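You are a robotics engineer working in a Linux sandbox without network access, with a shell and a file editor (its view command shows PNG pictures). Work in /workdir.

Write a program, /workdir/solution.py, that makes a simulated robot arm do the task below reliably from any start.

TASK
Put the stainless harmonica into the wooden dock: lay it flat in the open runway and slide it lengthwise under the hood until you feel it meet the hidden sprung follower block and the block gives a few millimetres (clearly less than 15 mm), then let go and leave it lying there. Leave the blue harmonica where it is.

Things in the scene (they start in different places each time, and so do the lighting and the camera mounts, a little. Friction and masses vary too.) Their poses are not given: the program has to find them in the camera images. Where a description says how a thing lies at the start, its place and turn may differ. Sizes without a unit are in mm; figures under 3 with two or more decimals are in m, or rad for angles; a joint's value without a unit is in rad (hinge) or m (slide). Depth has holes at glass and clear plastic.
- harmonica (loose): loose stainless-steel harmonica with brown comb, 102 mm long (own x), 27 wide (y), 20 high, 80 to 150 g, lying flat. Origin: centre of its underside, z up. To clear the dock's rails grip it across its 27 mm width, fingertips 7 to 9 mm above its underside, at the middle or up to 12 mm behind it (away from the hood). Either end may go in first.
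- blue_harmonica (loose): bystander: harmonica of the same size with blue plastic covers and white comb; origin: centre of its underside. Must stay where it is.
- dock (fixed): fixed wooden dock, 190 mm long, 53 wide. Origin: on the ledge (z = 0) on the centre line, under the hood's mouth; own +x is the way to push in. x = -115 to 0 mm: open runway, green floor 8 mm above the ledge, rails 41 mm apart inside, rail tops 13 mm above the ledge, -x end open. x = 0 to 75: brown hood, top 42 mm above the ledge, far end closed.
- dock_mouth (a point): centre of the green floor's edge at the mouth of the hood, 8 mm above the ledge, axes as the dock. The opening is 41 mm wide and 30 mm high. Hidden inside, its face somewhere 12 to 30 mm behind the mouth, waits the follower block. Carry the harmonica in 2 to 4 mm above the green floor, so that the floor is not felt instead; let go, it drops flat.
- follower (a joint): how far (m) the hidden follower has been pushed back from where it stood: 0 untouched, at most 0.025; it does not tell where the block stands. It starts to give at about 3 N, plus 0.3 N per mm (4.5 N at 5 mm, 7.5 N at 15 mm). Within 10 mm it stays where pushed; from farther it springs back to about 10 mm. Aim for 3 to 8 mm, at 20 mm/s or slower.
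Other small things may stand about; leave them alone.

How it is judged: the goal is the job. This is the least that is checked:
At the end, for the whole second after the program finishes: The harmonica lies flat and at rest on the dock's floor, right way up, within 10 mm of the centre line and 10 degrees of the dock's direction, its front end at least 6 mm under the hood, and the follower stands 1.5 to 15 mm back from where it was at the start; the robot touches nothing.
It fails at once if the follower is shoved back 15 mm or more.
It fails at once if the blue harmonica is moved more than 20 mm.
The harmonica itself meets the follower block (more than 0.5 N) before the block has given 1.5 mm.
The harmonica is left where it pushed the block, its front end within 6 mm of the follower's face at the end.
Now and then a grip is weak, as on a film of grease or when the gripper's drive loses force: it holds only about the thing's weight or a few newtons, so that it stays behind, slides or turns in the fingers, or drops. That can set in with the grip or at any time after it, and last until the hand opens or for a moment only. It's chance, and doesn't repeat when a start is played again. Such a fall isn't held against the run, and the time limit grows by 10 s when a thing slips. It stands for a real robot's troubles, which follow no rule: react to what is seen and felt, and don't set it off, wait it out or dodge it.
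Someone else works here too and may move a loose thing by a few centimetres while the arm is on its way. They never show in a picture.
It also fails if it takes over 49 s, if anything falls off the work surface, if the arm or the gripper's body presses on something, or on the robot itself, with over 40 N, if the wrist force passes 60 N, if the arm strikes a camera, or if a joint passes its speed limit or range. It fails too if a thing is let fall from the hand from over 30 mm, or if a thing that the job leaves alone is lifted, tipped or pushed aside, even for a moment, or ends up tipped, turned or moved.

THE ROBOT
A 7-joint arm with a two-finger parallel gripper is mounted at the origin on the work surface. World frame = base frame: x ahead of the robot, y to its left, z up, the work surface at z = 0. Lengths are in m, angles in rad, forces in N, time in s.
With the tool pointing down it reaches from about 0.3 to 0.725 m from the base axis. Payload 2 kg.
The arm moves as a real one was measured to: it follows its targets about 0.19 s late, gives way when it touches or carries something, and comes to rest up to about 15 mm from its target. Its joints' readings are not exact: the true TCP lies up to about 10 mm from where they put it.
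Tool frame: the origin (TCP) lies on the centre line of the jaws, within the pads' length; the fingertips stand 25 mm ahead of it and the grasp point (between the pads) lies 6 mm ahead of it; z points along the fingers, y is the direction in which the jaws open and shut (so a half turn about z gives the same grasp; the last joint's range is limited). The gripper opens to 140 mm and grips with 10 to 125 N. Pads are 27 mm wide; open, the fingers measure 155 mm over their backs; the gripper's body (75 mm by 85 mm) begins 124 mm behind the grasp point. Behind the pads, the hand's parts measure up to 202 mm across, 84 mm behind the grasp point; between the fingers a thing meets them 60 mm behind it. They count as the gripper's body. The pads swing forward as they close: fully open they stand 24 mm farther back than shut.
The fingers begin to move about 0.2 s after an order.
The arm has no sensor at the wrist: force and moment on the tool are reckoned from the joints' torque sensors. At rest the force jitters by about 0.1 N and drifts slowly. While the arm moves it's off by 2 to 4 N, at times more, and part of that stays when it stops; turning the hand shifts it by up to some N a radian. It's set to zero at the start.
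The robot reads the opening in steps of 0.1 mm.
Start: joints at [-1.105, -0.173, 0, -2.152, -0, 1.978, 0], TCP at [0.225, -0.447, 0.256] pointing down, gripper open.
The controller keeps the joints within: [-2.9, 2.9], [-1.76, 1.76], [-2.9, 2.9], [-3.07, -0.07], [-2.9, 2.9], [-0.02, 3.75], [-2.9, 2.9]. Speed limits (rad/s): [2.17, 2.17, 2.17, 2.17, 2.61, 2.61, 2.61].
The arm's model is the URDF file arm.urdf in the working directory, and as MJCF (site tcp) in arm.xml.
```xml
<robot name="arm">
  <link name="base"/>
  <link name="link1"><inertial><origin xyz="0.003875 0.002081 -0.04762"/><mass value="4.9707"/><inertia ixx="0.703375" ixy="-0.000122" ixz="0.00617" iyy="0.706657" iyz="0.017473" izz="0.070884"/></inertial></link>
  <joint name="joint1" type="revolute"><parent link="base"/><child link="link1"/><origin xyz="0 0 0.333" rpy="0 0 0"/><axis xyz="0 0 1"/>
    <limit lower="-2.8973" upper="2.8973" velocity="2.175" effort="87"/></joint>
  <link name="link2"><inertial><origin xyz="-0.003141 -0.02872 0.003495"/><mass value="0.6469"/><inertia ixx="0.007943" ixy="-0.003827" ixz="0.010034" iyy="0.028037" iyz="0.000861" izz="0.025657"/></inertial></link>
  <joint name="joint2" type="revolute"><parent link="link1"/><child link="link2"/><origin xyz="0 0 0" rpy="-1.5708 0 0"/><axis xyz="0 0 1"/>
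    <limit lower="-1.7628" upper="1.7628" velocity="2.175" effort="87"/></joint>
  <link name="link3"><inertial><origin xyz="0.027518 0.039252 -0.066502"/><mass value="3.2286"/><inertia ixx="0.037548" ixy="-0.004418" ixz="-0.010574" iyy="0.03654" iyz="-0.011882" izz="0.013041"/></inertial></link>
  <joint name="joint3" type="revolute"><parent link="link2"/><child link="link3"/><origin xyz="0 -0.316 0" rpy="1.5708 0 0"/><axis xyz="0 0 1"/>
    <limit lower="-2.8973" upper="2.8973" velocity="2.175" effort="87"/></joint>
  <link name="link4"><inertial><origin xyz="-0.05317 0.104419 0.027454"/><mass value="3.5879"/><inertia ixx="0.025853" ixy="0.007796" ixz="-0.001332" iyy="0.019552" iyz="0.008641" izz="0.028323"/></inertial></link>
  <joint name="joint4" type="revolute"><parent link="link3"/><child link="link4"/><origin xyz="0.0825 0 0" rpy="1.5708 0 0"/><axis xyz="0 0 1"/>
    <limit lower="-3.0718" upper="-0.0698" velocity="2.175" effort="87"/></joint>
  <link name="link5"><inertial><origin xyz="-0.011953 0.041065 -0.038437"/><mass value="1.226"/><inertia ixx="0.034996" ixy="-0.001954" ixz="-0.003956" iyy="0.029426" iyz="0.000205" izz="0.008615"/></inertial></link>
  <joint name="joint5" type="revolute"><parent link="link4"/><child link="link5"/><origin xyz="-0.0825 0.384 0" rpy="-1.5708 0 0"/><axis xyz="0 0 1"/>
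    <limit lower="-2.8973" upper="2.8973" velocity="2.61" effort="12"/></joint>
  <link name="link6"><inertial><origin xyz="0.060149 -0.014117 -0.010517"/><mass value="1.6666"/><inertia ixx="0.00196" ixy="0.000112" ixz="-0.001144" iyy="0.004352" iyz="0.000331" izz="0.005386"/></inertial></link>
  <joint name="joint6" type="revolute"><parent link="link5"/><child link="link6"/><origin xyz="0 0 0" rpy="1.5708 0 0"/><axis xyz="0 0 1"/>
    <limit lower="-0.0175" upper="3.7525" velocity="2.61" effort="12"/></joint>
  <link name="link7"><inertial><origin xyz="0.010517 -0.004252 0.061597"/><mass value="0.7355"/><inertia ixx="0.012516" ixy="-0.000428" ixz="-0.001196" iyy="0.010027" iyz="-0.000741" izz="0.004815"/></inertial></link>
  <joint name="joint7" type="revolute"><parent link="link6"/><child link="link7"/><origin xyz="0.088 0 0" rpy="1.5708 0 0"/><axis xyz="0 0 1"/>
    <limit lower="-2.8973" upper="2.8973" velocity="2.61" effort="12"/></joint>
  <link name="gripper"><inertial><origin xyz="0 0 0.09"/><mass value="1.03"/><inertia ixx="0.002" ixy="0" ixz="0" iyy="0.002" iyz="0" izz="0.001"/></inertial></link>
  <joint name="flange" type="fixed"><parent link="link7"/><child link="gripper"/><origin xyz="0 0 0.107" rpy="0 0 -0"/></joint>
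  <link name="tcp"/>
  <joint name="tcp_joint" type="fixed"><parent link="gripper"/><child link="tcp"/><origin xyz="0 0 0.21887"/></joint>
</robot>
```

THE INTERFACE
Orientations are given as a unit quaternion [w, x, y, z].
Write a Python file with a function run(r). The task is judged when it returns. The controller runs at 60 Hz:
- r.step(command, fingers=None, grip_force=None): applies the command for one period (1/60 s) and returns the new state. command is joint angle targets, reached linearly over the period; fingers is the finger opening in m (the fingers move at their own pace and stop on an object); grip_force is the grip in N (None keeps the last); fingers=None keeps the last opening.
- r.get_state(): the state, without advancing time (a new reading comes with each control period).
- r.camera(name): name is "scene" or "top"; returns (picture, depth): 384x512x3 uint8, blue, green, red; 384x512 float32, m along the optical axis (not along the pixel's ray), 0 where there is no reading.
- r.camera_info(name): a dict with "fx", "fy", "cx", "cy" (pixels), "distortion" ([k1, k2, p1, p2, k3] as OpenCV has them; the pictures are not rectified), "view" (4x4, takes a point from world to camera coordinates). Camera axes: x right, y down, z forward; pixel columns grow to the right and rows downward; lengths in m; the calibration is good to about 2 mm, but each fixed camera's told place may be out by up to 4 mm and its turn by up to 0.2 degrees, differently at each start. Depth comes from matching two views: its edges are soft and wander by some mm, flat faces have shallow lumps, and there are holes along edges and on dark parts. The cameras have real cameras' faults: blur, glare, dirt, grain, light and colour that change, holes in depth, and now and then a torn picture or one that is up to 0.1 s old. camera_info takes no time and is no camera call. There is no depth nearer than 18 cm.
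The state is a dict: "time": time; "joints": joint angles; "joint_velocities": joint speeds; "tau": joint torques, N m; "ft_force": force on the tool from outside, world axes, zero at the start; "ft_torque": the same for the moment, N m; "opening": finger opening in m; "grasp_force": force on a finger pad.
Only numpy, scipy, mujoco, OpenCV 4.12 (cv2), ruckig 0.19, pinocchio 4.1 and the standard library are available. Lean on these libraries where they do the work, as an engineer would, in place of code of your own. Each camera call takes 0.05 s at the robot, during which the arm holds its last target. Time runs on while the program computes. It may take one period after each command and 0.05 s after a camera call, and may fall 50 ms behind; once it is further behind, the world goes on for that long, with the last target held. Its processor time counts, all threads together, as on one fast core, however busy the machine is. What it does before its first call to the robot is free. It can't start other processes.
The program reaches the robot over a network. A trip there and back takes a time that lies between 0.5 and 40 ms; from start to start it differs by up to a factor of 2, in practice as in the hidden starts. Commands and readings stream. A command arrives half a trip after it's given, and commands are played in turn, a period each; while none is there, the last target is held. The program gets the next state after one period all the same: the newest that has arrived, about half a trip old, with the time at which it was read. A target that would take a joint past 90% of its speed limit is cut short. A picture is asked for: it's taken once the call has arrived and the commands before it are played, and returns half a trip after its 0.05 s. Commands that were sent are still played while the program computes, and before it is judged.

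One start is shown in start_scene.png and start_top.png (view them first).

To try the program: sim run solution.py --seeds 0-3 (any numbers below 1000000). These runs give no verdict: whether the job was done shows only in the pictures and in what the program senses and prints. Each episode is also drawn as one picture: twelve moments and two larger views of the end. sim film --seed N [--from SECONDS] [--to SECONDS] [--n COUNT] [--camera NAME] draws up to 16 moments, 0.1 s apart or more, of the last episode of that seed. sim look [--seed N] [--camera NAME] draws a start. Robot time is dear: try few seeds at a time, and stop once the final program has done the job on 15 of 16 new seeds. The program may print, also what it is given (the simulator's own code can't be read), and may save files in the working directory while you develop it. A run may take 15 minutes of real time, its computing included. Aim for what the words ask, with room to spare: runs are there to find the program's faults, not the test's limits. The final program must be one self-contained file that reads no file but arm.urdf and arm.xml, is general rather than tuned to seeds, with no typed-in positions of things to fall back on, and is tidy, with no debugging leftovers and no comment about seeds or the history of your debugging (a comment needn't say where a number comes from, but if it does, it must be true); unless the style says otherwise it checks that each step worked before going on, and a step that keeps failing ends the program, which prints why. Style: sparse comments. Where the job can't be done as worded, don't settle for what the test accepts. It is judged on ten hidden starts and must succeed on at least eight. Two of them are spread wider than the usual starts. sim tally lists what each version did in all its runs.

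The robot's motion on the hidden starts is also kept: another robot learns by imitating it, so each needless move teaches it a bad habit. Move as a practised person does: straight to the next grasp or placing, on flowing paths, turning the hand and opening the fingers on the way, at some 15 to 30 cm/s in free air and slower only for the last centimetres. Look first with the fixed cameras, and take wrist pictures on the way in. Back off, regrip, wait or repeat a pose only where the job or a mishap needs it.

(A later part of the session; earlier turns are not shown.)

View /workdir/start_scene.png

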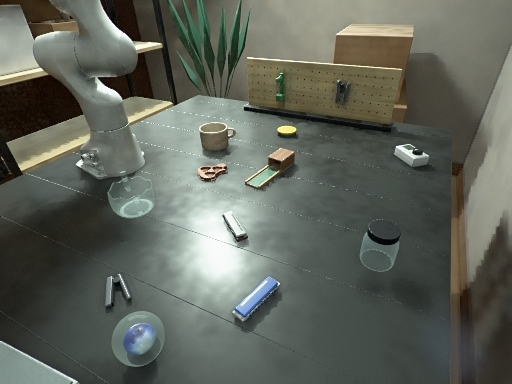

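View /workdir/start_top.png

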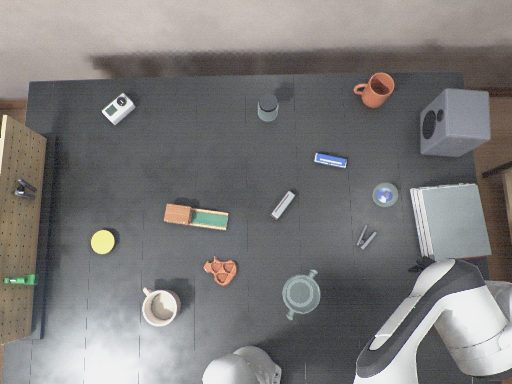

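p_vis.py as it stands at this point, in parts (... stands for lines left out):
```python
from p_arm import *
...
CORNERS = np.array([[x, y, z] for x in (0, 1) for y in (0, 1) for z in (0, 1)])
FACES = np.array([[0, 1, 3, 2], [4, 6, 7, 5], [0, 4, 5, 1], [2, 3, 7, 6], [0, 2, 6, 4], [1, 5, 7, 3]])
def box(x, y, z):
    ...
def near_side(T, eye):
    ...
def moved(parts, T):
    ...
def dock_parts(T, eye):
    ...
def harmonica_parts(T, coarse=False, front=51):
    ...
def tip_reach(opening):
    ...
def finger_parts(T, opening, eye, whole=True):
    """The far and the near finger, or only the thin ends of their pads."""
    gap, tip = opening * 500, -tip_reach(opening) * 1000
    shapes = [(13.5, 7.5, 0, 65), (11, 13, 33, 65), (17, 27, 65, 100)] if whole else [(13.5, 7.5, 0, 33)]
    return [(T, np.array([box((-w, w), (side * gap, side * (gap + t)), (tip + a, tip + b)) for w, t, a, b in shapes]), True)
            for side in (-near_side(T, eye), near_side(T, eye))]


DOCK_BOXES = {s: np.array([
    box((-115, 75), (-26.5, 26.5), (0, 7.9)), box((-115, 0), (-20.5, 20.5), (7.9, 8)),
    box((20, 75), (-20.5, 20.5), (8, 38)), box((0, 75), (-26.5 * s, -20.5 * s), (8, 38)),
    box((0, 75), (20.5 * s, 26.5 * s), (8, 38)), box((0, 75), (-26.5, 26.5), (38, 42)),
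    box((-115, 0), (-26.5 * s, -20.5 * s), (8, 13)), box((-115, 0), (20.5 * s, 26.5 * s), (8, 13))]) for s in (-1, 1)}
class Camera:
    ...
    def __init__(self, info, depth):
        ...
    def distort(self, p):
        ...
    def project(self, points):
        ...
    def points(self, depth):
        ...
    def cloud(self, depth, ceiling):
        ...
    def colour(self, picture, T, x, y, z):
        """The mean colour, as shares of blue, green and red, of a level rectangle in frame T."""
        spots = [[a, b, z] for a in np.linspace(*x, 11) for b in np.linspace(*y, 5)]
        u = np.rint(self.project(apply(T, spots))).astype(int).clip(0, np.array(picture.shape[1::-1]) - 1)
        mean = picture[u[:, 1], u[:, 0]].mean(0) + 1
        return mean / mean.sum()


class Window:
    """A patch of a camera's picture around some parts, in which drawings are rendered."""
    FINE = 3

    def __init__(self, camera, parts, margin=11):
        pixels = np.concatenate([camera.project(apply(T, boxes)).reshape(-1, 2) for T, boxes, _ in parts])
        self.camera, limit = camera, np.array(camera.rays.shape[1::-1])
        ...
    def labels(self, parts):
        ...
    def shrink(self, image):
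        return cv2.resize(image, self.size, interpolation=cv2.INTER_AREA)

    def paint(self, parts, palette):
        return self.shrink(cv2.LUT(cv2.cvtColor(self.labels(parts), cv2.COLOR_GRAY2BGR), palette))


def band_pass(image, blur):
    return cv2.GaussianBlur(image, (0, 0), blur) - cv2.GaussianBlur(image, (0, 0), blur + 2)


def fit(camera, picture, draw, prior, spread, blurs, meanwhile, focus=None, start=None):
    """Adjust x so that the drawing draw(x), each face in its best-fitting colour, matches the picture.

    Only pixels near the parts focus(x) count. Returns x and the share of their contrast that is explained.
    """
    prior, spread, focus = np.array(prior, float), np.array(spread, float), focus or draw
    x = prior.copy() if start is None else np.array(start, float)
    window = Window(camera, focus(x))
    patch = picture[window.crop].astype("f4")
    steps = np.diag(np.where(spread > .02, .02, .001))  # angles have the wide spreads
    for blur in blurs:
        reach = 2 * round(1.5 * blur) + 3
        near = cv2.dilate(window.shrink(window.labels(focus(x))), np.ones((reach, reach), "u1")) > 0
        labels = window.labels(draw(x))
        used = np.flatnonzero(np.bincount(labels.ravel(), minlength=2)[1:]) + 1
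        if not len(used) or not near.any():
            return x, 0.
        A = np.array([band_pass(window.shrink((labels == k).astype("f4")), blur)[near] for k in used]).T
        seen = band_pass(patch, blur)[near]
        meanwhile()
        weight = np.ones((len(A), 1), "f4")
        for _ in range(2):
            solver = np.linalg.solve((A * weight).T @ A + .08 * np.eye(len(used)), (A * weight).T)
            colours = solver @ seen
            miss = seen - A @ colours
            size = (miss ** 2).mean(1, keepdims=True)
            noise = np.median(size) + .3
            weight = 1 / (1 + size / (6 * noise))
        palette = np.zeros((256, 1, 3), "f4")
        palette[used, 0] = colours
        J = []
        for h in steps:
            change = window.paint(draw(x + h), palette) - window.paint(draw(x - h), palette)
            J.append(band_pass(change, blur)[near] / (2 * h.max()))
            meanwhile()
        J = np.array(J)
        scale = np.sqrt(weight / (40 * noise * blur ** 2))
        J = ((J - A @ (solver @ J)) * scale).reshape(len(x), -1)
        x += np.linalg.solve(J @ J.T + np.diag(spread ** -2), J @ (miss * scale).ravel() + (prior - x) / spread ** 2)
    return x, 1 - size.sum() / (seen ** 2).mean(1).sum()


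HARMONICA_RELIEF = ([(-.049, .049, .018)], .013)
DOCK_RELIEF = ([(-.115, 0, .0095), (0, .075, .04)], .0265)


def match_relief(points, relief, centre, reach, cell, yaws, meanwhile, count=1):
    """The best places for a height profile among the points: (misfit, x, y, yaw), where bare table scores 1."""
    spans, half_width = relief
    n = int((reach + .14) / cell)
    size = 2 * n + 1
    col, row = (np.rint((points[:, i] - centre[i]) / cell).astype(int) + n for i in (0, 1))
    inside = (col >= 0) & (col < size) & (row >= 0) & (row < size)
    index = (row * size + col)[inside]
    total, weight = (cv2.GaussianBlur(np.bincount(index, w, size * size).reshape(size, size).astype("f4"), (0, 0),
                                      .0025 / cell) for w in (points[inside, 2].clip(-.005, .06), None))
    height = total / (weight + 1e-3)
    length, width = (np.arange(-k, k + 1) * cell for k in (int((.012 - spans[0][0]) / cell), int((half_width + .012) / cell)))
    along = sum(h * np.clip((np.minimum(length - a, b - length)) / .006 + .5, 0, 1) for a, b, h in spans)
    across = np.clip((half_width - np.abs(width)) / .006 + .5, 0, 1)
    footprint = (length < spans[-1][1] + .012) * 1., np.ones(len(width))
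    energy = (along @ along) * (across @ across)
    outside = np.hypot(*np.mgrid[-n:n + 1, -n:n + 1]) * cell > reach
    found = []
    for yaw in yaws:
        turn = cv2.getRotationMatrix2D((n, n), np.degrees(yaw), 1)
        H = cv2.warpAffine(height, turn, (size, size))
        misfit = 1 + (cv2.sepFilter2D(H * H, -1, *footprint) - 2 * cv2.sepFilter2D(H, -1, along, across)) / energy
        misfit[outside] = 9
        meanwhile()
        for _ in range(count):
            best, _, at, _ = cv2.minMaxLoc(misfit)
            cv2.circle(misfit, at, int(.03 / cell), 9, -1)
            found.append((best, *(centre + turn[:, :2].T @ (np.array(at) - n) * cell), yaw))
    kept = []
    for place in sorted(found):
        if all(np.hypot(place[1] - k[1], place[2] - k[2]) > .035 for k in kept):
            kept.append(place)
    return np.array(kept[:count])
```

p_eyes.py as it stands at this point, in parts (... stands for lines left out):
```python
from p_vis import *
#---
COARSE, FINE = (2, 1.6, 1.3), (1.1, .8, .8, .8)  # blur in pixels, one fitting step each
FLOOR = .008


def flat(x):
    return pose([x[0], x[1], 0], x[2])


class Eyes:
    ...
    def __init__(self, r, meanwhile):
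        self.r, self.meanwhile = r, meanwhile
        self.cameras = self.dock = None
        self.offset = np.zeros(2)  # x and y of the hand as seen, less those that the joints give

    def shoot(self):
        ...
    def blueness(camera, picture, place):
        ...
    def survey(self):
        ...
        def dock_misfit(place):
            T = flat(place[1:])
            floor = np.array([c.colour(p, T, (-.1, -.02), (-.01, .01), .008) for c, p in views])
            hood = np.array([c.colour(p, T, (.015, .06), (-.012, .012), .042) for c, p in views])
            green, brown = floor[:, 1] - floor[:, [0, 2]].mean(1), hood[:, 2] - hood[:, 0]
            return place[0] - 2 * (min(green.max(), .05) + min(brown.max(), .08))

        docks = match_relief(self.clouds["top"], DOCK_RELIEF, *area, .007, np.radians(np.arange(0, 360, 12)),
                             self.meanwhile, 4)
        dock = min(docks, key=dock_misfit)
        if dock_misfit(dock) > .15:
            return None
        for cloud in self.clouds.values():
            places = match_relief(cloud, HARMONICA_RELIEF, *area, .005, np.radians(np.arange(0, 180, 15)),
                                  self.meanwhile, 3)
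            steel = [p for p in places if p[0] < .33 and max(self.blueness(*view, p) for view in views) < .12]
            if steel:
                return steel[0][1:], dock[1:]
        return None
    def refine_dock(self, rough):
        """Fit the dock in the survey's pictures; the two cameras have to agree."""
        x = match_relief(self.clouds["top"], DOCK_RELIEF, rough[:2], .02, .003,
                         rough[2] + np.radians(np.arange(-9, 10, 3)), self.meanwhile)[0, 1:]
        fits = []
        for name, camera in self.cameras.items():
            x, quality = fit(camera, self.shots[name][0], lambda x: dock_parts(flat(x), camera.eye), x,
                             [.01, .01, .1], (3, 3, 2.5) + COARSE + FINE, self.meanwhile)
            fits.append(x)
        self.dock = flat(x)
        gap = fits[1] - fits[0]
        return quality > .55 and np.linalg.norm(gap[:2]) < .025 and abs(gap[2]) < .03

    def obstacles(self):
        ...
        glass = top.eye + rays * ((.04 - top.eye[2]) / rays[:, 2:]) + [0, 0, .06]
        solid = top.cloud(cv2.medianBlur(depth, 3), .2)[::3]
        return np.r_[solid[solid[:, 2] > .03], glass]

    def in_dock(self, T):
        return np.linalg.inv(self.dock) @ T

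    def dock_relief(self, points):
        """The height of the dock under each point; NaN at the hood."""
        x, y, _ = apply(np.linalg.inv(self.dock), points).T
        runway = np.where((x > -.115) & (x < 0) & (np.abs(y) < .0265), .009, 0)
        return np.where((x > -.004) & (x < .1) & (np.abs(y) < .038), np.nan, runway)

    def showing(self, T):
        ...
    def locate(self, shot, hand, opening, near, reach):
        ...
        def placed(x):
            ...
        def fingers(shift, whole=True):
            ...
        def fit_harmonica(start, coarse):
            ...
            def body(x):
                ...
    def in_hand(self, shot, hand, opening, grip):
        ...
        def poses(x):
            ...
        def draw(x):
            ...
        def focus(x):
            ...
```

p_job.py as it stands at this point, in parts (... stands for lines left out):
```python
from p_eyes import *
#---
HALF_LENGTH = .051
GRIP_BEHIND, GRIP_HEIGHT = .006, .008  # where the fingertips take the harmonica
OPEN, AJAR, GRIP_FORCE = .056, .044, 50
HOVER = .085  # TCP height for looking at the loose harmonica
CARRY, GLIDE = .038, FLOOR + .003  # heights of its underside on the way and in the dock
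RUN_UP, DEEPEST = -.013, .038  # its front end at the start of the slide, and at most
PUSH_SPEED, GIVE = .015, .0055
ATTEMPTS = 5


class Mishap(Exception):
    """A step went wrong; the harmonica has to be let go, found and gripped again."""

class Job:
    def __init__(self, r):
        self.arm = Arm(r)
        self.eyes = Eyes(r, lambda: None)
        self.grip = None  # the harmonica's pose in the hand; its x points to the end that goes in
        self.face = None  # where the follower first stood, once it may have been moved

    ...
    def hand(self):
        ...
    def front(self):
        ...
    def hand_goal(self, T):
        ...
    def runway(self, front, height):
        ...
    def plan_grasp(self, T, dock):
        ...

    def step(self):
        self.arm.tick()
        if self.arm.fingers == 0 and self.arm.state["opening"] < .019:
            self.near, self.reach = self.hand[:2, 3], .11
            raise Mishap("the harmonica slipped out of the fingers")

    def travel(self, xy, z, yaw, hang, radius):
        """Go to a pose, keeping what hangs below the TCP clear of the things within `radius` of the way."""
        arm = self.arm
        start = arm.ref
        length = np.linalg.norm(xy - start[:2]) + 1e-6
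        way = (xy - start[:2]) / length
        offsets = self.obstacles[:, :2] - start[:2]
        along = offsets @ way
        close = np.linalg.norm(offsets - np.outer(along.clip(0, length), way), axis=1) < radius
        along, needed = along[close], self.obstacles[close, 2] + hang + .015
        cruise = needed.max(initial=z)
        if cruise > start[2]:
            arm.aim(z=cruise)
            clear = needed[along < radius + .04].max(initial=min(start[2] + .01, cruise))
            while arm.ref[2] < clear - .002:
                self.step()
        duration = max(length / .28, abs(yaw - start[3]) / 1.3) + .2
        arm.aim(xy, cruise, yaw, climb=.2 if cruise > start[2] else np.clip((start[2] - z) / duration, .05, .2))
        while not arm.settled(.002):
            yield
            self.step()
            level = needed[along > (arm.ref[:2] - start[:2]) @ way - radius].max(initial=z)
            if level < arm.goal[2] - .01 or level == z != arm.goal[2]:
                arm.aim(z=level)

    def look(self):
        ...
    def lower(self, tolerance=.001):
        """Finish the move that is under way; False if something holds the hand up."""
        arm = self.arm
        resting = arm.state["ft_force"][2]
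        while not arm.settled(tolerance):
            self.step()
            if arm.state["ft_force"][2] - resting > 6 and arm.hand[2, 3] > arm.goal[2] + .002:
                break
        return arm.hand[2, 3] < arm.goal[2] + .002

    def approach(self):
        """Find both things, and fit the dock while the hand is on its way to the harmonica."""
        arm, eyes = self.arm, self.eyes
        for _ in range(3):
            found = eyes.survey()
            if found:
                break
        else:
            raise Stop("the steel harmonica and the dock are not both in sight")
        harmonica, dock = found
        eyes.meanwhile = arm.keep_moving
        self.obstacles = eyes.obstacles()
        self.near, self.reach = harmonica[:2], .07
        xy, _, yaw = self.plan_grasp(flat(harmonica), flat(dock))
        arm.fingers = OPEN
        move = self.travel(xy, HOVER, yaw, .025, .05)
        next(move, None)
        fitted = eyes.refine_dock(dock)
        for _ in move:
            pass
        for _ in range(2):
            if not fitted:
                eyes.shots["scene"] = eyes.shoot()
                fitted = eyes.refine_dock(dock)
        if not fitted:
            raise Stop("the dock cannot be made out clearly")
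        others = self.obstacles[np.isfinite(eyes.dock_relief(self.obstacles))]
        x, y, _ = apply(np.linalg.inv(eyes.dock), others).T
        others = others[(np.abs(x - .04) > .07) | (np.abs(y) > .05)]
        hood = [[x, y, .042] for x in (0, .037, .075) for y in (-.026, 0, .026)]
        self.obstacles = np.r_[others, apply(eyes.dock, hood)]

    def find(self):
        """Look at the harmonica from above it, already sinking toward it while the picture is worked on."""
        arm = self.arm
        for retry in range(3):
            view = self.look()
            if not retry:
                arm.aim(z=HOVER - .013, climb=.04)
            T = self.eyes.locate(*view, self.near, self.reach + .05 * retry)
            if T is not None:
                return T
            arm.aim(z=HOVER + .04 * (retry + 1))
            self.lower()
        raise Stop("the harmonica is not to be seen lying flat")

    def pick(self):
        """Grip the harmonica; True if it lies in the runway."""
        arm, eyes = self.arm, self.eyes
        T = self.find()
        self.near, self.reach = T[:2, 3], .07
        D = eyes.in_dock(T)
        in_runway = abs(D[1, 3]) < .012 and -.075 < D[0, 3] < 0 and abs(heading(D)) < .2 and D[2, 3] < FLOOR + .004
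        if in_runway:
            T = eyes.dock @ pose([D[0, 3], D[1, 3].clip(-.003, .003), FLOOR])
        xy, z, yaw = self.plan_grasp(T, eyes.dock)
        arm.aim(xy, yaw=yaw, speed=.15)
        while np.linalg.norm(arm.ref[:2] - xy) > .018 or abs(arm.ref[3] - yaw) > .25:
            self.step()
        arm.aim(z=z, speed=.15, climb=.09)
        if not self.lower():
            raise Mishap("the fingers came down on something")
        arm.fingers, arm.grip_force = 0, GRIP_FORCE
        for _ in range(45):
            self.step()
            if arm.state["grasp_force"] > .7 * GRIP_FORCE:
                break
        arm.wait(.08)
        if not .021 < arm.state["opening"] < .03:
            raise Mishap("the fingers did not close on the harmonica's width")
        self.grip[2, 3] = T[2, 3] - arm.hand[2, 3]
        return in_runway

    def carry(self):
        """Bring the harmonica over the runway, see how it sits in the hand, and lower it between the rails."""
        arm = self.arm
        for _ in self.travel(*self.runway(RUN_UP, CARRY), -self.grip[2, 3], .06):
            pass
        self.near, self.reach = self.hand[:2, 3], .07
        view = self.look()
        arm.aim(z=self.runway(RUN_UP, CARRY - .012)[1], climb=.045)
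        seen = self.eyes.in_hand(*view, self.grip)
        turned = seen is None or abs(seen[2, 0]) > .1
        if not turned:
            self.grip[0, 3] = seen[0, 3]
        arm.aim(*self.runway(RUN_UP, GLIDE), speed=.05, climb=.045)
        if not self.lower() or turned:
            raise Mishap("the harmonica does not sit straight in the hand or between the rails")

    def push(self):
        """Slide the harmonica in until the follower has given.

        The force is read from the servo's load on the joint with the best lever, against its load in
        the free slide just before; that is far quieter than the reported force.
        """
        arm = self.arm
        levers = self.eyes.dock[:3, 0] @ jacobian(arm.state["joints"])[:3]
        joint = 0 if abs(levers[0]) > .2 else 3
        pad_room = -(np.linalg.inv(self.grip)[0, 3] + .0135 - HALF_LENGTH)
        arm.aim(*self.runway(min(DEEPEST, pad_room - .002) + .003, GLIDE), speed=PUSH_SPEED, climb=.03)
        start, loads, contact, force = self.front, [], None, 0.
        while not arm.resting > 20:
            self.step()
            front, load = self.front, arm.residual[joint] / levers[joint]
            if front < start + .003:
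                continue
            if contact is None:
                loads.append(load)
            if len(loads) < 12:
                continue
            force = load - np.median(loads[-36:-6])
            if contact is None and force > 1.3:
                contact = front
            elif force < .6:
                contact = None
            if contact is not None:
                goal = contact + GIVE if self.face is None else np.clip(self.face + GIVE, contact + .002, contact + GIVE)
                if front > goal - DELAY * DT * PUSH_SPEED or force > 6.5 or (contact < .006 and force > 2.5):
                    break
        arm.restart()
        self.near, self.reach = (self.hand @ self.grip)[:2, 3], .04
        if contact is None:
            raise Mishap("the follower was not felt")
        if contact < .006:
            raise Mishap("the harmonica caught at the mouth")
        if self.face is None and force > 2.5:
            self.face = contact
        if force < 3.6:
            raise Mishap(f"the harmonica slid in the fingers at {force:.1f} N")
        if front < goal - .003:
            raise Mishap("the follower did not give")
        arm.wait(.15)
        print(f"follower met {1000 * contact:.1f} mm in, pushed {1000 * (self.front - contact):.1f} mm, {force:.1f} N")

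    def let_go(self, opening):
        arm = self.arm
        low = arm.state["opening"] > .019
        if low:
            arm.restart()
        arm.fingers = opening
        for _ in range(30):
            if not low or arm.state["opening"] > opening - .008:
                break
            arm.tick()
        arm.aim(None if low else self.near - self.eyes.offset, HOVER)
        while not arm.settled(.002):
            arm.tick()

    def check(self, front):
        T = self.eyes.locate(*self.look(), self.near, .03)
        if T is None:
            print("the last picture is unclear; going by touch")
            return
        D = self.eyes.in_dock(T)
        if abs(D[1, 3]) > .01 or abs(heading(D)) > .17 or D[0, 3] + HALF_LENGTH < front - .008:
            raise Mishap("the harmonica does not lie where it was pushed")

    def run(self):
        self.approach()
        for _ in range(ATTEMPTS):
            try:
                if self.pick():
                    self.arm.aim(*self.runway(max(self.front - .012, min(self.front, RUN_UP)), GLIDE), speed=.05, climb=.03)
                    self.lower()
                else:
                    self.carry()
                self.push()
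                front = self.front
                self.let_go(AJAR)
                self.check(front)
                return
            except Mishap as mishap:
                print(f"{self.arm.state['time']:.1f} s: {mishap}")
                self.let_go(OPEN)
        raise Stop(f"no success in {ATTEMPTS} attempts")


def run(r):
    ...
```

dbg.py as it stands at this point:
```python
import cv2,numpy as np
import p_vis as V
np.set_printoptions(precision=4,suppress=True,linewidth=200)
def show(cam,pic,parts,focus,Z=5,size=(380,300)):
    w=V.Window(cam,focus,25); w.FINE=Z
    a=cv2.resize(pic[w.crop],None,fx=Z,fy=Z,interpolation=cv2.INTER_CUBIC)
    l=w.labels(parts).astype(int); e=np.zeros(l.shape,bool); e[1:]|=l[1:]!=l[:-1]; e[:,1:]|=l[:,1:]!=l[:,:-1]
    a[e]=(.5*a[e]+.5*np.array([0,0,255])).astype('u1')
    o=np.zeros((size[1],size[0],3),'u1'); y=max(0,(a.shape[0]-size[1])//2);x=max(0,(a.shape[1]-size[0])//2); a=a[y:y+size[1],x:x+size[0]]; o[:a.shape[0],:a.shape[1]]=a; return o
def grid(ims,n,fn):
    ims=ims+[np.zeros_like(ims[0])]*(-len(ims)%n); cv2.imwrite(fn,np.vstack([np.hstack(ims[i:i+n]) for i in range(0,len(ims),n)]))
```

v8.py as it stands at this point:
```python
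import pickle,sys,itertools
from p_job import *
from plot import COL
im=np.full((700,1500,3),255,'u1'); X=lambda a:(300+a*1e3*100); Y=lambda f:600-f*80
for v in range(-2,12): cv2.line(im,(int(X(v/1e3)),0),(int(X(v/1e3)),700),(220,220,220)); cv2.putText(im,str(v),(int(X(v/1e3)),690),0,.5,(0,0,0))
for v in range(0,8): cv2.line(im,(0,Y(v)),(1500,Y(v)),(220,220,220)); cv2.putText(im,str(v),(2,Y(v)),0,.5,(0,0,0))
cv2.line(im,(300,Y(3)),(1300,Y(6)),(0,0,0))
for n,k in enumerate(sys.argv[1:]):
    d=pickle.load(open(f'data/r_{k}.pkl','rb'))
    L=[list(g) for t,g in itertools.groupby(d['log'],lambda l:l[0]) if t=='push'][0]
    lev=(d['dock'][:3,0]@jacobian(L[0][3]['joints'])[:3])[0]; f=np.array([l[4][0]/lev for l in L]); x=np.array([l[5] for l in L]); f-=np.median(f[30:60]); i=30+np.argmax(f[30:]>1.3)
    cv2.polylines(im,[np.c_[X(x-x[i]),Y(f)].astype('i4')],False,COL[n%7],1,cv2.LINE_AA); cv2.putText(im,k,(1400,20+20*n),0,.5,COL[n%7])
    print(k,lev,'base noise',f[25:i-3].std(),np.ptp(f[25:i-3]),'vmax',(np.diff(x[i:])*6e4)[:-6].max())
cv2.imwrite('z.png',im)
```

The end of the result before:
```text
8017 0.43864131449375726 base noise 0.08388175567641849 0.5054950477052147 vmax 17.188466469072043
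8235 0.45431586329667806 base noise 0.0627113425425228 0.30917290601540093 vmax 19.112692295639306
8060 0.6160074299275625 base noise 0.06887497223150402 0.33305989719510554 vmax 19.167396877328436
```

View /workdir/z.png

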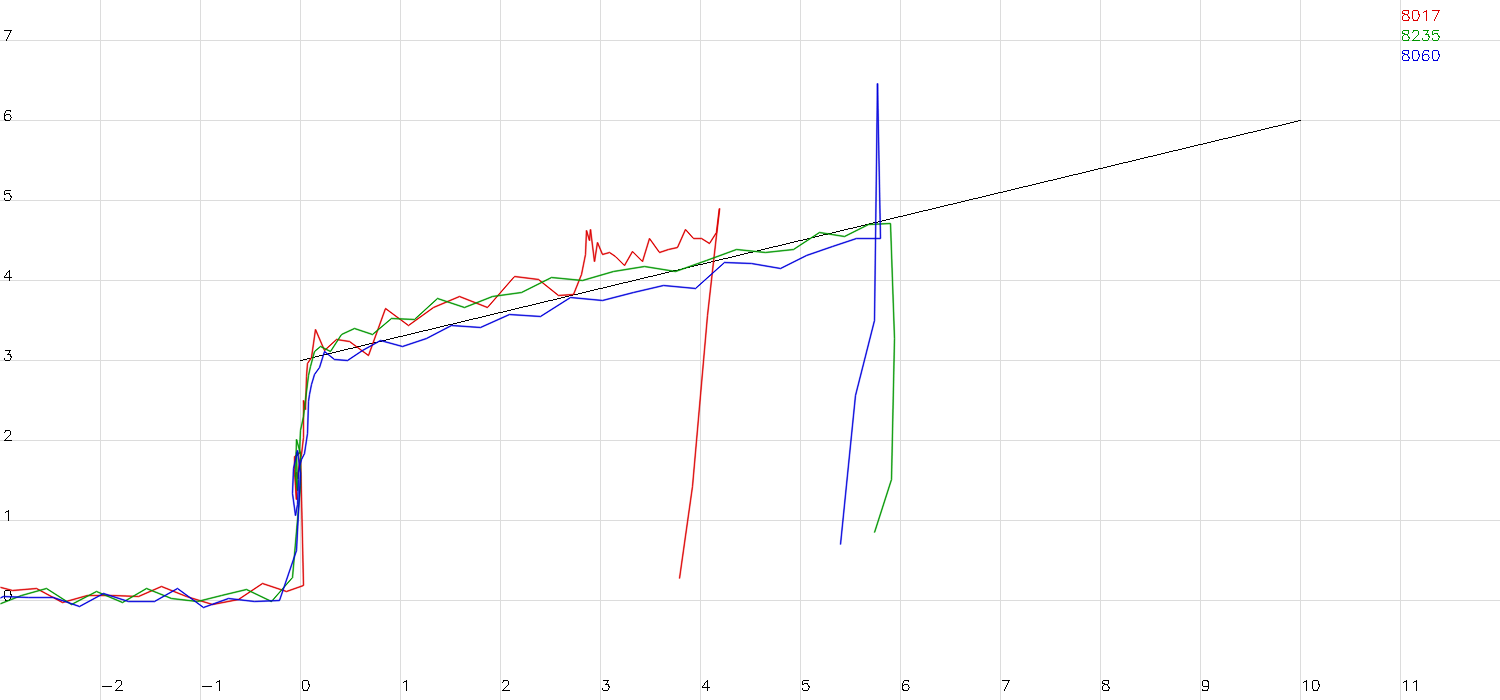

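```bash
cd /workdir; export OMP_NUM_THREADS=1 OPENBLAS_NUM_THREADS=1
python - <<'E'
s=open('p_vis.py').read()
a=s.index('class Window'); b=s.index('HARMONICA_RELIEF =')
s=s[:a]+'''def band_pass(image, blur):
    return cv2.GaussianBlur(image, (0, 0), blur) - cv2.GaussianBlur(image, (0, 0), blur + 2)


class Window:
    """A patch of a picture around some parts, to compare drawings with."""
    SUBPIXELS = 3

    def __init__(self, camera, picture, parts, margin=11):
        pixels = np.concatenate([camera.project(apply(T, boxes)).reshape(-1, 2) for T, boxes, _ in parts])
        self.camera, limit = camera, np.array(picture.shape[1::-1])
        self.low = np.clip(pixels.min(0) - margin, 0, limit - 8).astype(int)
        high = np.clip(pixels.max(0) + margin + 1, self.low + 8, limit).astype(int)
        self.size = tuple((high - self.low).tolist())
        self.patch = picture[self.low[1]:high[1], self.low[0]:high[0]].astype("f4")

    def labels(self, parts):
        corners, names = [], []
        for T, boxes, plain in parts:
            corners.append(apply(T, boxes))
            names += [len(names) + 1 + (0 if plain else i) for i in range(6 * len(boxes))]
        pixels = self.camera.project(np.concatenate(corners))
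        quads = ((pixels - self.low + .5) * self.SUBPIXELS - .5)[:, FACES].reshape(-1, 4, 2)
        a, b = quads[:, 2] - quads[:, 0], quads[:, 3] - quads[:, 1]
        facing = a[:, 0] * b[:, 1] < a[:, 1] * b[:, 0]
        quads = np.rint(quads * 16).astype("i4")
        image = np.zeros((self.size[1] * self.SUBPIXELS, self.size[0] * self.SUBPIXELS), "u1")
        for i in np.flatnonzero(facing).tolist():
            cv2.fillConvexPoly(image, quads[i], names[i], cv2.LINE_8, 4)
        return image

    def shrink(self, image):
        return cv2.resize(image, self.size, interpolation=cv2.INTER_AREA)

    def paint(self, parts, palette):
        return self.shrink(cv2.LUT(cv2.cvtColor(self.labels(parts), cv2.COLOR_GRAY2BGR), palette))

    def attend(self, parts, blur):
        """From now on, compare only the pixels near these parts, at this blur."""
        reach = 2 * round(1.5 * blur) + 3
        self.near = cv2.dilate(self.shrink(self.labels(parts)), np.ones((reach, reach), "u1")) > 0
        self.blur = blur
        self.seen = self.detail(self.patch)

    def detail(self, image):
        return band_pass(image, self.blur)[self.near]

    def compare(self, parts):
        """Give each face its best-fitting colour; returns the share of the contrast that is then explained."""
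        labels = self.labels(parts)
        used = np.flatnonzero(np.bincount(labels.ravel(), minlength=2)[1:]) + 1
        if not len(used) or not self.near.any():
            return 0.
        self.basis = A = np.array([self.detail(self.shrink((labels == k).astype("f4"))) for k in used]).T
        weight = np.ones((len(A), 1), "f4")
        for _ in range(2):
            self.solver = np.linalg.solve((A * weight).T @ A + .08 * np.eye(len(used)), (A * weight).T)
            colours = self.solver @ self.seen
            self.miss = self.seen - A @ colours
            size = (self.miss ** 2).mean(1, keepdims=True)
            noise = np.median(size) + .3
            weight = 1 / (1 + size / (6 * noise))
        self.trust = np.sqrt(weight / (40 * noise)) / self.blur
        self.palette = np.zeros((256, 1, 3), "f4")
        self.palette[used, 0] = colours
        return 1 - size.sum() / ((self.seen ** 2).mean(1).sum() + 1e-6)


def best_of(camera, picture, draw, options, focus, meanwhile):
    """The option whose drawing best explains the pixels near the parts `focus`."""
    window = Window(camera, picture, focus)
    window.attend(focus, 1.2)

    def quality(option):
        meanwhile()
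        return window.compare(draw(option))

    return max(options, key=quality)


def fit(camera, picture, draw, prior, spread, blurs, meanwhile, focus=None, start=None):
    """Adjust x by Gauss-Newton steps, one per blur, until the drawing draw(x) matches the picture.

    Only pixels near the parts focus(x) count. Returns x and the share of their contrast that is explained.
    """
    prior, spread, focus = np.array(prior, float), np.array(spread, float), focus or draw
    x = prior.copy() if start is None else np.array(start, float)
    window = Window(camera, picture, focus(x))
    steps = np.diag(np.where(spread > .02, .02, .001))  # the wide spreads are those of angles
    for blur in blurs:
        window.attend(focus(x), blur)
        quality = window.compare(draw(x))
        if quality == 0:
            break
        J = []
        for h in steps:
            meanwhile()
            change = window.paint(draw(x + h), window.palette) - window.paint(draw(x - h), window.palette)
            J.append(window.detail(change) / (2 * h.max()))
        J = ((J - window.basis @ (window.solver @ J)) * window.trust).reshape(len(x), -1)
        pull = J @ (window.miss * window.trust).ravel() + (prior - x) / spread ** 2
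        x += np.linalg.solve(J @ J.T + np.diag(spread ** -2), pull)
        meanwhile()
    return x, quality


'''+s[b:]
s=s.replace("gap, tip = opening * 500, -tip_reach(opening) * 1000","gap, tip = opening * 500, 3 - tip_reach(opening) * 1000  # they look 3 mm shorter than they feel")
open('p_vis.py','w').write(s)

s=open('p_eyes.py').read()
s=s.replace("FLOOR = .008\n","FLOOR, RAILS, HALF_LENGTH = .008, .013, .051\n")
s=s.replace("self.cameras = self.dock = None","self.cameras = self.dock = None\n        self.blue = []")
s=s.replace('''            steel = [p for p in places if p[0] < .33 and max(self.blueness(*view, p) for view in views) < .12]
            if steel:
                return steel[0][1:], dock[1:]
''','''            places = places[places[:, 0] < .33]
            blue = np.array([max(self.blueness(*view, p) for view in views) > .12 for p in places], bool)
            self.blue += list(places[blue, 1:3])
            if not blue.all():
                return places[~blue][0, 1:], dock[1:]
''')
s=s[:s.index('    def dock_relief')]+'''    def support(self, points):
        """The height of the runway or of the table under each point; NaN in and around the hood."""
        x, y, _ = apply(np.linalg.inv(self.dock), points).T
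        runway = np.select([np.abs(y) < .0205, np.abs(y) < .0265], [FLOOR, RAILS]) * ((x > -.115) & (x < 0))
        return np.where((x > -.004) & (x < .1) & (np.abs(y) < .038), np.nan, runway)

    def resting(self, x):
        """The pose in which the harmonica at (x, y, yaw) rests on the table and the dock."""
        spots = np.array([[a, b, 0] for a in np.linspace(-.046, .046, 17) for b in (-.011, 0, .011)])
        heights = np.nan_to_num(self.support(apply(flat(x), spots)), nan=FLOOR)
        slopes = np.mgrid[-10:11, -5:6].reshape(2, -1).T * [.025, .1]
        lifts = (heights - slopes @ spots[:, :2].T).max(1)
        best = np.argmin(lifts + np.abs(slopes) @ [.002, .0005])
        return pose([x[0], x[1], lifts[best]], x[2], -slopes[best, 0], slopes[best, 1])

    def rough_place(self, shot, near, reach):
        """Where (x, y, yaw) the depth picture shows the steel harmonica, or None."""
        points = self.scene.cloud(shot[1], .045)
        points = points[np.hypot(points[:, 0] - near[0], points[:, 1] - near[1]) < reach + .09]
        points[:, 2] -= self.support(points)
        places = match_relief(points[np.isfinite(points[:, 2])], HARMONICA_RELIEF, near, reach, .0035,
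                              np.radians(np.arange(0, 180, 7.5)), self.meanwhile, 2)
        misfits = [p[0] + 6 * max(self.blueness(self.scene, shot[0], p) - .05, 0)
                   + .4 * any(np.linalg.norm(p[1:3] - blue) < .022 for blue in self.blue) for p in places]
        if min(misfits) > .65:
            return None
        x, y, yaw = places[np.argmin(misfits), 1:]
        return x, y, heading(self.dock) + wrap(yaw - heading(self.dock), np.pi)

    def locate(self, shot, hand, opening, near, reach):
        """The pose of the loose steel harmonica near a place, or None. Updates the hand's offset."""
        picture, eye = shot[0], self.scene.eye
        place = self.rough_place(shot, near, reach)
        if place is None:
            return None
        T = self.resting(place)
        D = self.in_dock(T)
        behind = dock_parts(self.dock, eye) if np.hypot(D[0, 3] + .02, D[1, 3]) < .16 else []
        showing = 51

        def fingers(shift, whole=True):
            return finger_parts(pose([*shift, 0]) @ hand, opening, eye, whole)

        if abs(D[1, 3]) < .012 and abs(heading(D)) < .25 and -.058 < D[0, 3] < 0:
            # Partly under the hood the depth says little about how far in it is: try every place.
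            def slid(x):
                return self.dock @ pose([x, D[1, 3].clip(-.003, .003), FLOOR])

            x = best_of(self.scene, picture,
                        lambda x: behind + harmonica_parts(slid(x), False, min(51, 4 - 1000 * x)) + fingers(self.offset),
                        np.arange(D[0, 3] - .006, -.007, .003), harmonica_parts(slid(D[0, 3]), True), self.meanwhile)
            T, showing = slid(x), min(51, 4 - 1000 * x)

        def fit_harmonica(start, coarse):
            parts, before = harmonica_parts(T, coarse, showing), fingers(self.offset)

            def body(x):
                return moved(parts, T @ flat(x))

            x, quality = fit(self.scene, picture, lambda x: behind + body(x) + before, [0, 0, 0], [.008, .008, .1],
                             COARSE if coarse else FINE, self.meanwhile, body, start)
            return x, quality

        x = fit_harmonica(None, True)[0] if showing == 51 else np.zeros(3)
        drawn = behind + harmonica_parts(T @ flat(x), False, showing)
        offset, quality = fit(self.scene, picture, lambda o: drawn + fingers(o), self.offset, [.005, .005],
                              (4, 3) + COARSE + FINE[2:], self.meanwhile, lambda o: fingers(o, False))
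        if quality > .2 and np.linalg.norm(offset) < .02:
            self.offset = offset
        x, quality = fit_harmonica(x, False)
        return T @ flat(x) if quality > .5 else None

    def in_hand(self, shot, hand, opening, grip):
        """The harmonica's pose in the hand, which held it at `grip`, or None. Updates the hand's offset."""
        picture, eye = shot[0], self.scene.eye
        behind, body = dock_parts(self.dock, eye), harmonica_parts(grip)
        (far, near), tips = finger_parts(hand, opening, eye), finger_parts(hand, opening, eye, False)

        def poses(x, pitch):
            """x: the shift of the harmonica in the world, and its slide along the fingers."""
            T = pose([x[0], x[1], 0]) @ hand
            return T @ pose([-x[2], 0, 0]), T @ pose([0, 0, -.019], 0, pitch) @ pose([0, 0, .019]) @ grip

        def draw(x, pitch):
            H, T = poses(x, pitch)
            return behind + moved([far], H) + moved(body, T) + moved([near], H)

        def focus(x, pitch):
            H, T = poses(x, pitch)
            return moved(body[:1], T) + moved(tips, H)

        prior, tilts = [*self.offset, 0], np.arange(-3, 4) * .2
        pitch = best_of(self.scene, picture, lambda p: draw(prior, p), tilts,
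                        [part for p in tilts[::2] for part in focus(prior, p)[:1]], self.meanwhile)
        x, quality = fit(self.scene, picture, lambda x: draw(x, pitch), prior, [.005, .005, .004],
                         COARSE + FINE[1:], self.meanwhile, lambda x: focus(x, pitch))
        if quality < .4 or np.linalg.norm(x[:2] - self.offset) > .015:
            return None
        H, T = poses(x, pitch)
        if not pitch:
            self.offset = H[:2, 3] - hand[:2, 3]
        return np.linalg.inv(H) @ T
'''
open('p_eyes.py','w').write(s)

s=open('p_job.py').read()
s=s.replace("HALF_LENGTH = .051\n","").replace(".056, .044, 50",".056, .044, 40")
s=s.replace("RUN_UP, DEEPEST = -.013, .038  # its front end at the start of the slide, and at most\nPUSH_SPEED, GIVE = .015, .0055","RUN_UP, DEEPEST = -.013, .042  # its front end at the start of the slide, and at most\nPUSH_SPEED = .014\nGIVE = .0043  # the push is stopped here and runs on for about 1 mm")
s=s.replace("        self.face = None  # where the follower first stood, once it may have been moved\n","        self.nudged = False  # whether an earlier attempt may have moved the follower\n        self.strained = 0\n")
s=s.replace('''        self.arm.tick()
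        if self.arm.fingers == 0 and self.arm.state["opening"] < .019:
            self.near, self.reach = self.hand[:2, 3], .11
            raise Mishap("the harmonica slipped out of the fingers")
''','''        arm = self.arm
        arm.tick()
        self.strained = self.strained + 1 if np.linalg.norm(arm.state["ft_force"]) > 18 else 0
        if arm.fingers == 0 and arm.state["opening"] < EMPTY:
            self.near, self.reach = self.hand[:2, 3], .11
            raise Mishap("the harmonica slipped out of the fingers")
        if self.strained > 3:
            self.near, self.reach = self.hand[:2, 3], .11
            raise Mishap("the hand ran into something")
''')
s=s.replace("OPEN, AJAR, GRIP_FORCE = .056, .044, 40","OPEN, AJAR, EMPTY = .056, .044, .019  # finger openings\nGRIP_FORCE = 40")
s=s.replace('''hang, radius):
        """Go to a pose, keeping what hangs below the TCP clear of the things within `radius` of the way."""''','''hang, radius, errand=lambda: None):
        """Go to a pose, keeping what hangs below the TCP clear of the things within `radius` of the way."""''')
s=s.replace('''        while not arm.settled(.002):
            yield
''','''        errand()
        while not arm.settled(.002):
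''')
s=s.replace('''        move = self.travel(xy, HOVER, yaw, .025, .05)
        next(move, None)
        fitted = eyes.refine_dock(dock)
        for _ in move:
            pass
        for _ in range(2):
            if not fitted:
                eyes.shots["scene"] = eyes.shoot()
                fitted = eyes.refine_dock(dock)
        if not fitted:
            raise Stop("the dock cannot be made out clearly")
        others = self.obstacles[np.isfinite(eyes.dock_relief(self.obstacles))]
        x, y, _ = apply(np.linalg.inv(eyes.dock), others).T
        others = others[(np.abs(x - .04) > .07) | (np.abs(y) > .05)]
''','''        self.travel(xy, HOVER, yaw, .025, .05, lambda: eyes.refine_dock(dock))
        for _ in range(2):
            if eyes.dock is None:
                eyes.shots["scene"] = eyes.shoot()
                eyes.refine_dock(dock)
        if eyes.dock is None:
            raise Stop("the dock cannot be made out clearly")
        x, y, _ = apply(np.linalg.inv(eyes.dock), self.obstacles).T
        others = self.obstacles[(np.abs(x - .04) > .07) | (np.abs(y) > .05)]
''')
s=s.replace('''        in_runway = abs(D[1, 3]) < .012 and -.075 < D[0, 3] < 0 and abs(heading(D)) < .2 and D[2, 3] < FLOOR + .004
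''','''        in_runway = abs(D[1, 3]) < .009 and -.1 < D[0, 3] < 0 and abs(heading(D)) < .2 and D[2, 3] < FLOOR + .001
''')
s=s.replace('''        xy, z, yaw = self.plan_grasp(T, eyes.dock)
        arm.aim(xy, yaw''','''        xy, z, yaw = self.plan_grasp(T, eyes.dock)
        if T[2, 3] > .001:
            z = max(z, RAILS + .002 + tip_reach(.027))
        arm.aim(xy, yaw''')
s=s.replace('''        for _ in self.travel(*self.runway(RUN_UP, CARRY), -self.grip[2, 3], .06):
            pass
''','''        self.travel(*self.runway(RUN_UP, CARRY), -self.grip[2, 3], .06)
''')
s=s.replace('''        view = self.look()
        arm.aim(z=self.runway(RUN_UP, CARRY - .012)[1], climb=.045)
        seen = self.eyes.in_hand(*view, self.grip)
        turned = seen is None or abs(seen[2, 0]) > .1
        if not turned:
            self.grip[0, 3] = seen[0, 3]
        arm.aim(*self.runway(RUN_UP, GLIDE), speed=.05, climb=.045)
        if not self.lower() or turned:
            raise Mishap("the harmonica does not sit straight in the hand or between the rails")
''','''        view = self.look()
        arm.aim(z=self.runway(RUN_UP, CARRY - .014)[1], climb=.04)
        seen = self.eyes.in_hand(*view, self.grip)
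        if seen is None:
            seen = self.eyes.in_hand(*self.look(), self.grip)
        if seen is not None and abs(seen[2, 0]) < .1:
            self.grip[0, 3] = seen[0, 3]
        arm.aim(*self.runway(RUN_UP, GLIDE), speed=.05, climb=.04)
        if not self.lower():
            raise Mishap("the harmonica touched down early: it is askew in the hand or on a rail")
''')
a=s.index("        pad_room ="); b=s.index("    def let_go")
s=s[:a]+'''        arm.aim(*self.runway(DEEPEST + .008, GLIDE), speed=PUSH_SPEED, climb=.03)
        start = front = self.front
        loads, pressed, give, slide, force, trouble = [], False, 0., 0., 0., None
        while not (force > 3.9 and give > GIVE or force > 4.4 and self.nudged and front > .006):
            self.step()
            advance, front = self.front - front, self.front
            if front < start + .003 and not arm.resting:
                continue
            load = arm.residual[joint] / levers[joint]
            if force < 1:
                loads.append(load)
            force = load - np.median(loads[-40:-6]) if len(loads) > 11 else 0.
            if force > 2.5:
                pressed, give = True, give + advance
            elif force > 1:
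                slide += advance
            if force > 2.5 and front < .005:
                trouble = "the harmonica caught at the mouth"
            elif slide > .004 or give > .008:
                trouble = "the harmonica slid in the fingers"
            elif force > 6.5:
                trouble = "the follower did not give"
            elif front > DEEPEST or arm.resting:
                trouble = "the follower was not felt"
            if trouble:
                break
        arm.restart()
        self.near, self.reach = (self.hand @ self.grip)[:2, 3], .04
        self.nudged |= pressed and front > .005
        if trouble:
            raise Mishap(trouble)
        arm.wait(.1)
        print(f"pushed the follower {1000 * (give + self.front - front):.1f} mm at {force:.1f} N, "
              f"front end {1000 * self.front:.0f} mm under the hood")
        return self.front - slide

'''+s[b:]
s=s.replace('arm.state["opening"] > .019','arm.state["opening"] > EMPTY')
s=s.replace('''                self.push()
                front = self.front
''','''                front = self.push()
''').replace("front - .008:","front - .009:")
open('p_job.py','w').write(s)
s=open('p_eyes.py').read()
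s=s.replace('''        self.dock = flat(x)
        gap = fits[1] - fits[0]
        return quality > .55 and np.linalg.norm(gap[:2]) < .025 and abs(gap[2]) < .03
''','''        gap = fits[1] - fits[0]
        if quality > .55 and np.linalg.norm(gap[:2]) < .025 and abs(gap[2]) < .03:
            self.dock = flat(x)
''')
open('p_eyes.py','w').write(s)
s=open('dbg.py').read()
s=s.replace("w=V.Window(cam,focus,25); w.FINE=Z","w=V.Window(cam,pic,focus,25); w.SUBPIXELS=Z").replace("pic[w.crop]","w.patch.astype('u1')")
open('dbg.py','w').write(s)
E
cat > t9.py <<'E'
import pickle,sys
import p_eyes
from p_job import *
from dbg import *
np.set_printoptions(precision=1)
ims=[];last=[]
_fit=p_eyes.fit
def fit(c,pic,draw,prior,sp,bl,mw,focus=None,start=None):
    x,q=_fit(c,pic,draw,prior,sp,bl,mw,focus,start); last[:]=[pic,draw(x),(focus or draw)(x),q]; return x,q
p_eyes.fit=fit
class R:
    def __init__(s,d): s.d=d
    def camera(s,n): return s.d['first'][n]
    def camera_info(s,n): return s.d['info'][n]
for k in sys.argv[1:]:
    d=pickle.load(open(f'data/r_{k}.pkl','rb')); e=Eyes(R(d),lambda:0); h,K=e.survey(); e.refine_dock(K); print(k)
    for tag,shot,s,off,grip in d['shots'][1:]:
        H=hand_pose(s['joints']); t=time.process_time()
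        if tag=='carry':
            G=e.in_hand(shot,H,s['opening'],grip); out=None if G is None else ('dx',round((G[0,3]-grip[0,3])*1e3,1),'pitch',round(G[2,0],2))
        else:
            T=e.locate(shot,H,s['opening'],H[:2,3],.07)
            if T is None: out=None
            else: D=e.in_dock(T); out=((D[:3,3]+[.051,0,0])*1e3,np.degrees(pin.rpy.matrixToRpy(D[:3,:3])))
        print('  ',tag,out,'off',e.offset*1e3,'q',round(last[3],2),round(time.process_time()-t,2)); ims.append(show(e.scene,*last[:3]))
grid(ims,5,'z.png')
E
python t9.py 8017 8235 8060
```

View /workdir/z.png

```text
8017
   find (array([-394.9, -140.8,    0. ]), array([ 0. , -0. , 88.3])) off [-2.3  1.9] q 0.89 0.18
   carry ('dx', np.float64(-1.8), 'pitch', np.float64(-0.0)) off [-3.6  2.8] q 0.74 0.15
   check (array([30.4, -1.5,  8. ]), array([ 0. , -0. ,  0.9])) off [-3.9 -0.1] q 0.91 0.21
8235
   find (array([-251.6, -272.6,    0. ]), array([ 0. ,  0. , -2.6])) off [-1.7  7.3] q 0.88 0.18
   carry ('dx', np.float64(-2.5), 'pitch', np.float64(-0.0)) off [-2.7  4.4] q 0.79 0.21
   check (array([28.6, -0.2,  8. ]), array([ 0. , -0. ,  1.7])) off [-3.1  2.3] q 0.86 0.38
   find (array([31.5,  0. ,  8. ]), array([ 0. , -0. ,  1.2])) off [-3.9  2.5] q 0.89 0.38
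   check (array([34.8, -1.2,  8. ]), array([ 0. , -0. ,  2.6])) off [-3.4  1.7] q 0.87 0.38
   find (array([34.5, -0.9,  8. ]), array([ 0. , -0. ,  3.6])) off [-3.2  1.7] q 0.91 0.32
   find (array([35. , -0.7,  8. ]), array([ 0. , -0. ,  3.3])) off [-3.4  1.5] q 0.91 0.34
   find (array([35., -4.,  8.]), array([ 0. ,  0. , -0.6])) off [-3.9  2.9] q 0.86 0.36
8060
   find (array([-325.5,  182.5,    0. ]), array([  0. ,   0. , -75.5])) off [0. 0.] q 0.88 0.18
   carry ('dx', np.float64(5.4), 'pitch', np.float64(-0.2)) off [0. 0.] q 0.79 0.14
   check (array([19.2, -0.6,  8. ]), array([ 0. ,  0. , -0.2])) off [-3.1 -3.7] q 0.89 0.27
   find (array([31., -1.,  8.]), array([ 0. ,  0. , -0.2])) off [-2.9 -4.3] q 0.87 0.28
   check (array([24.1, -0.9,  8. ]), array([ 0. , -0. ,  0.2])) off [-3.1 -4.1] q 0.89 0.26
   find (array([26.1, -0.8,  8. ]), array([ 0. , -0. ,  0.2])) off [-3.2 -3.9] q 0.92 0.27
   check (array([25.4, -0.4,  8. ]), array([ 0. , -0. ,  0.1])) off [-3.1 -3.9] q 0.89 0.27
```

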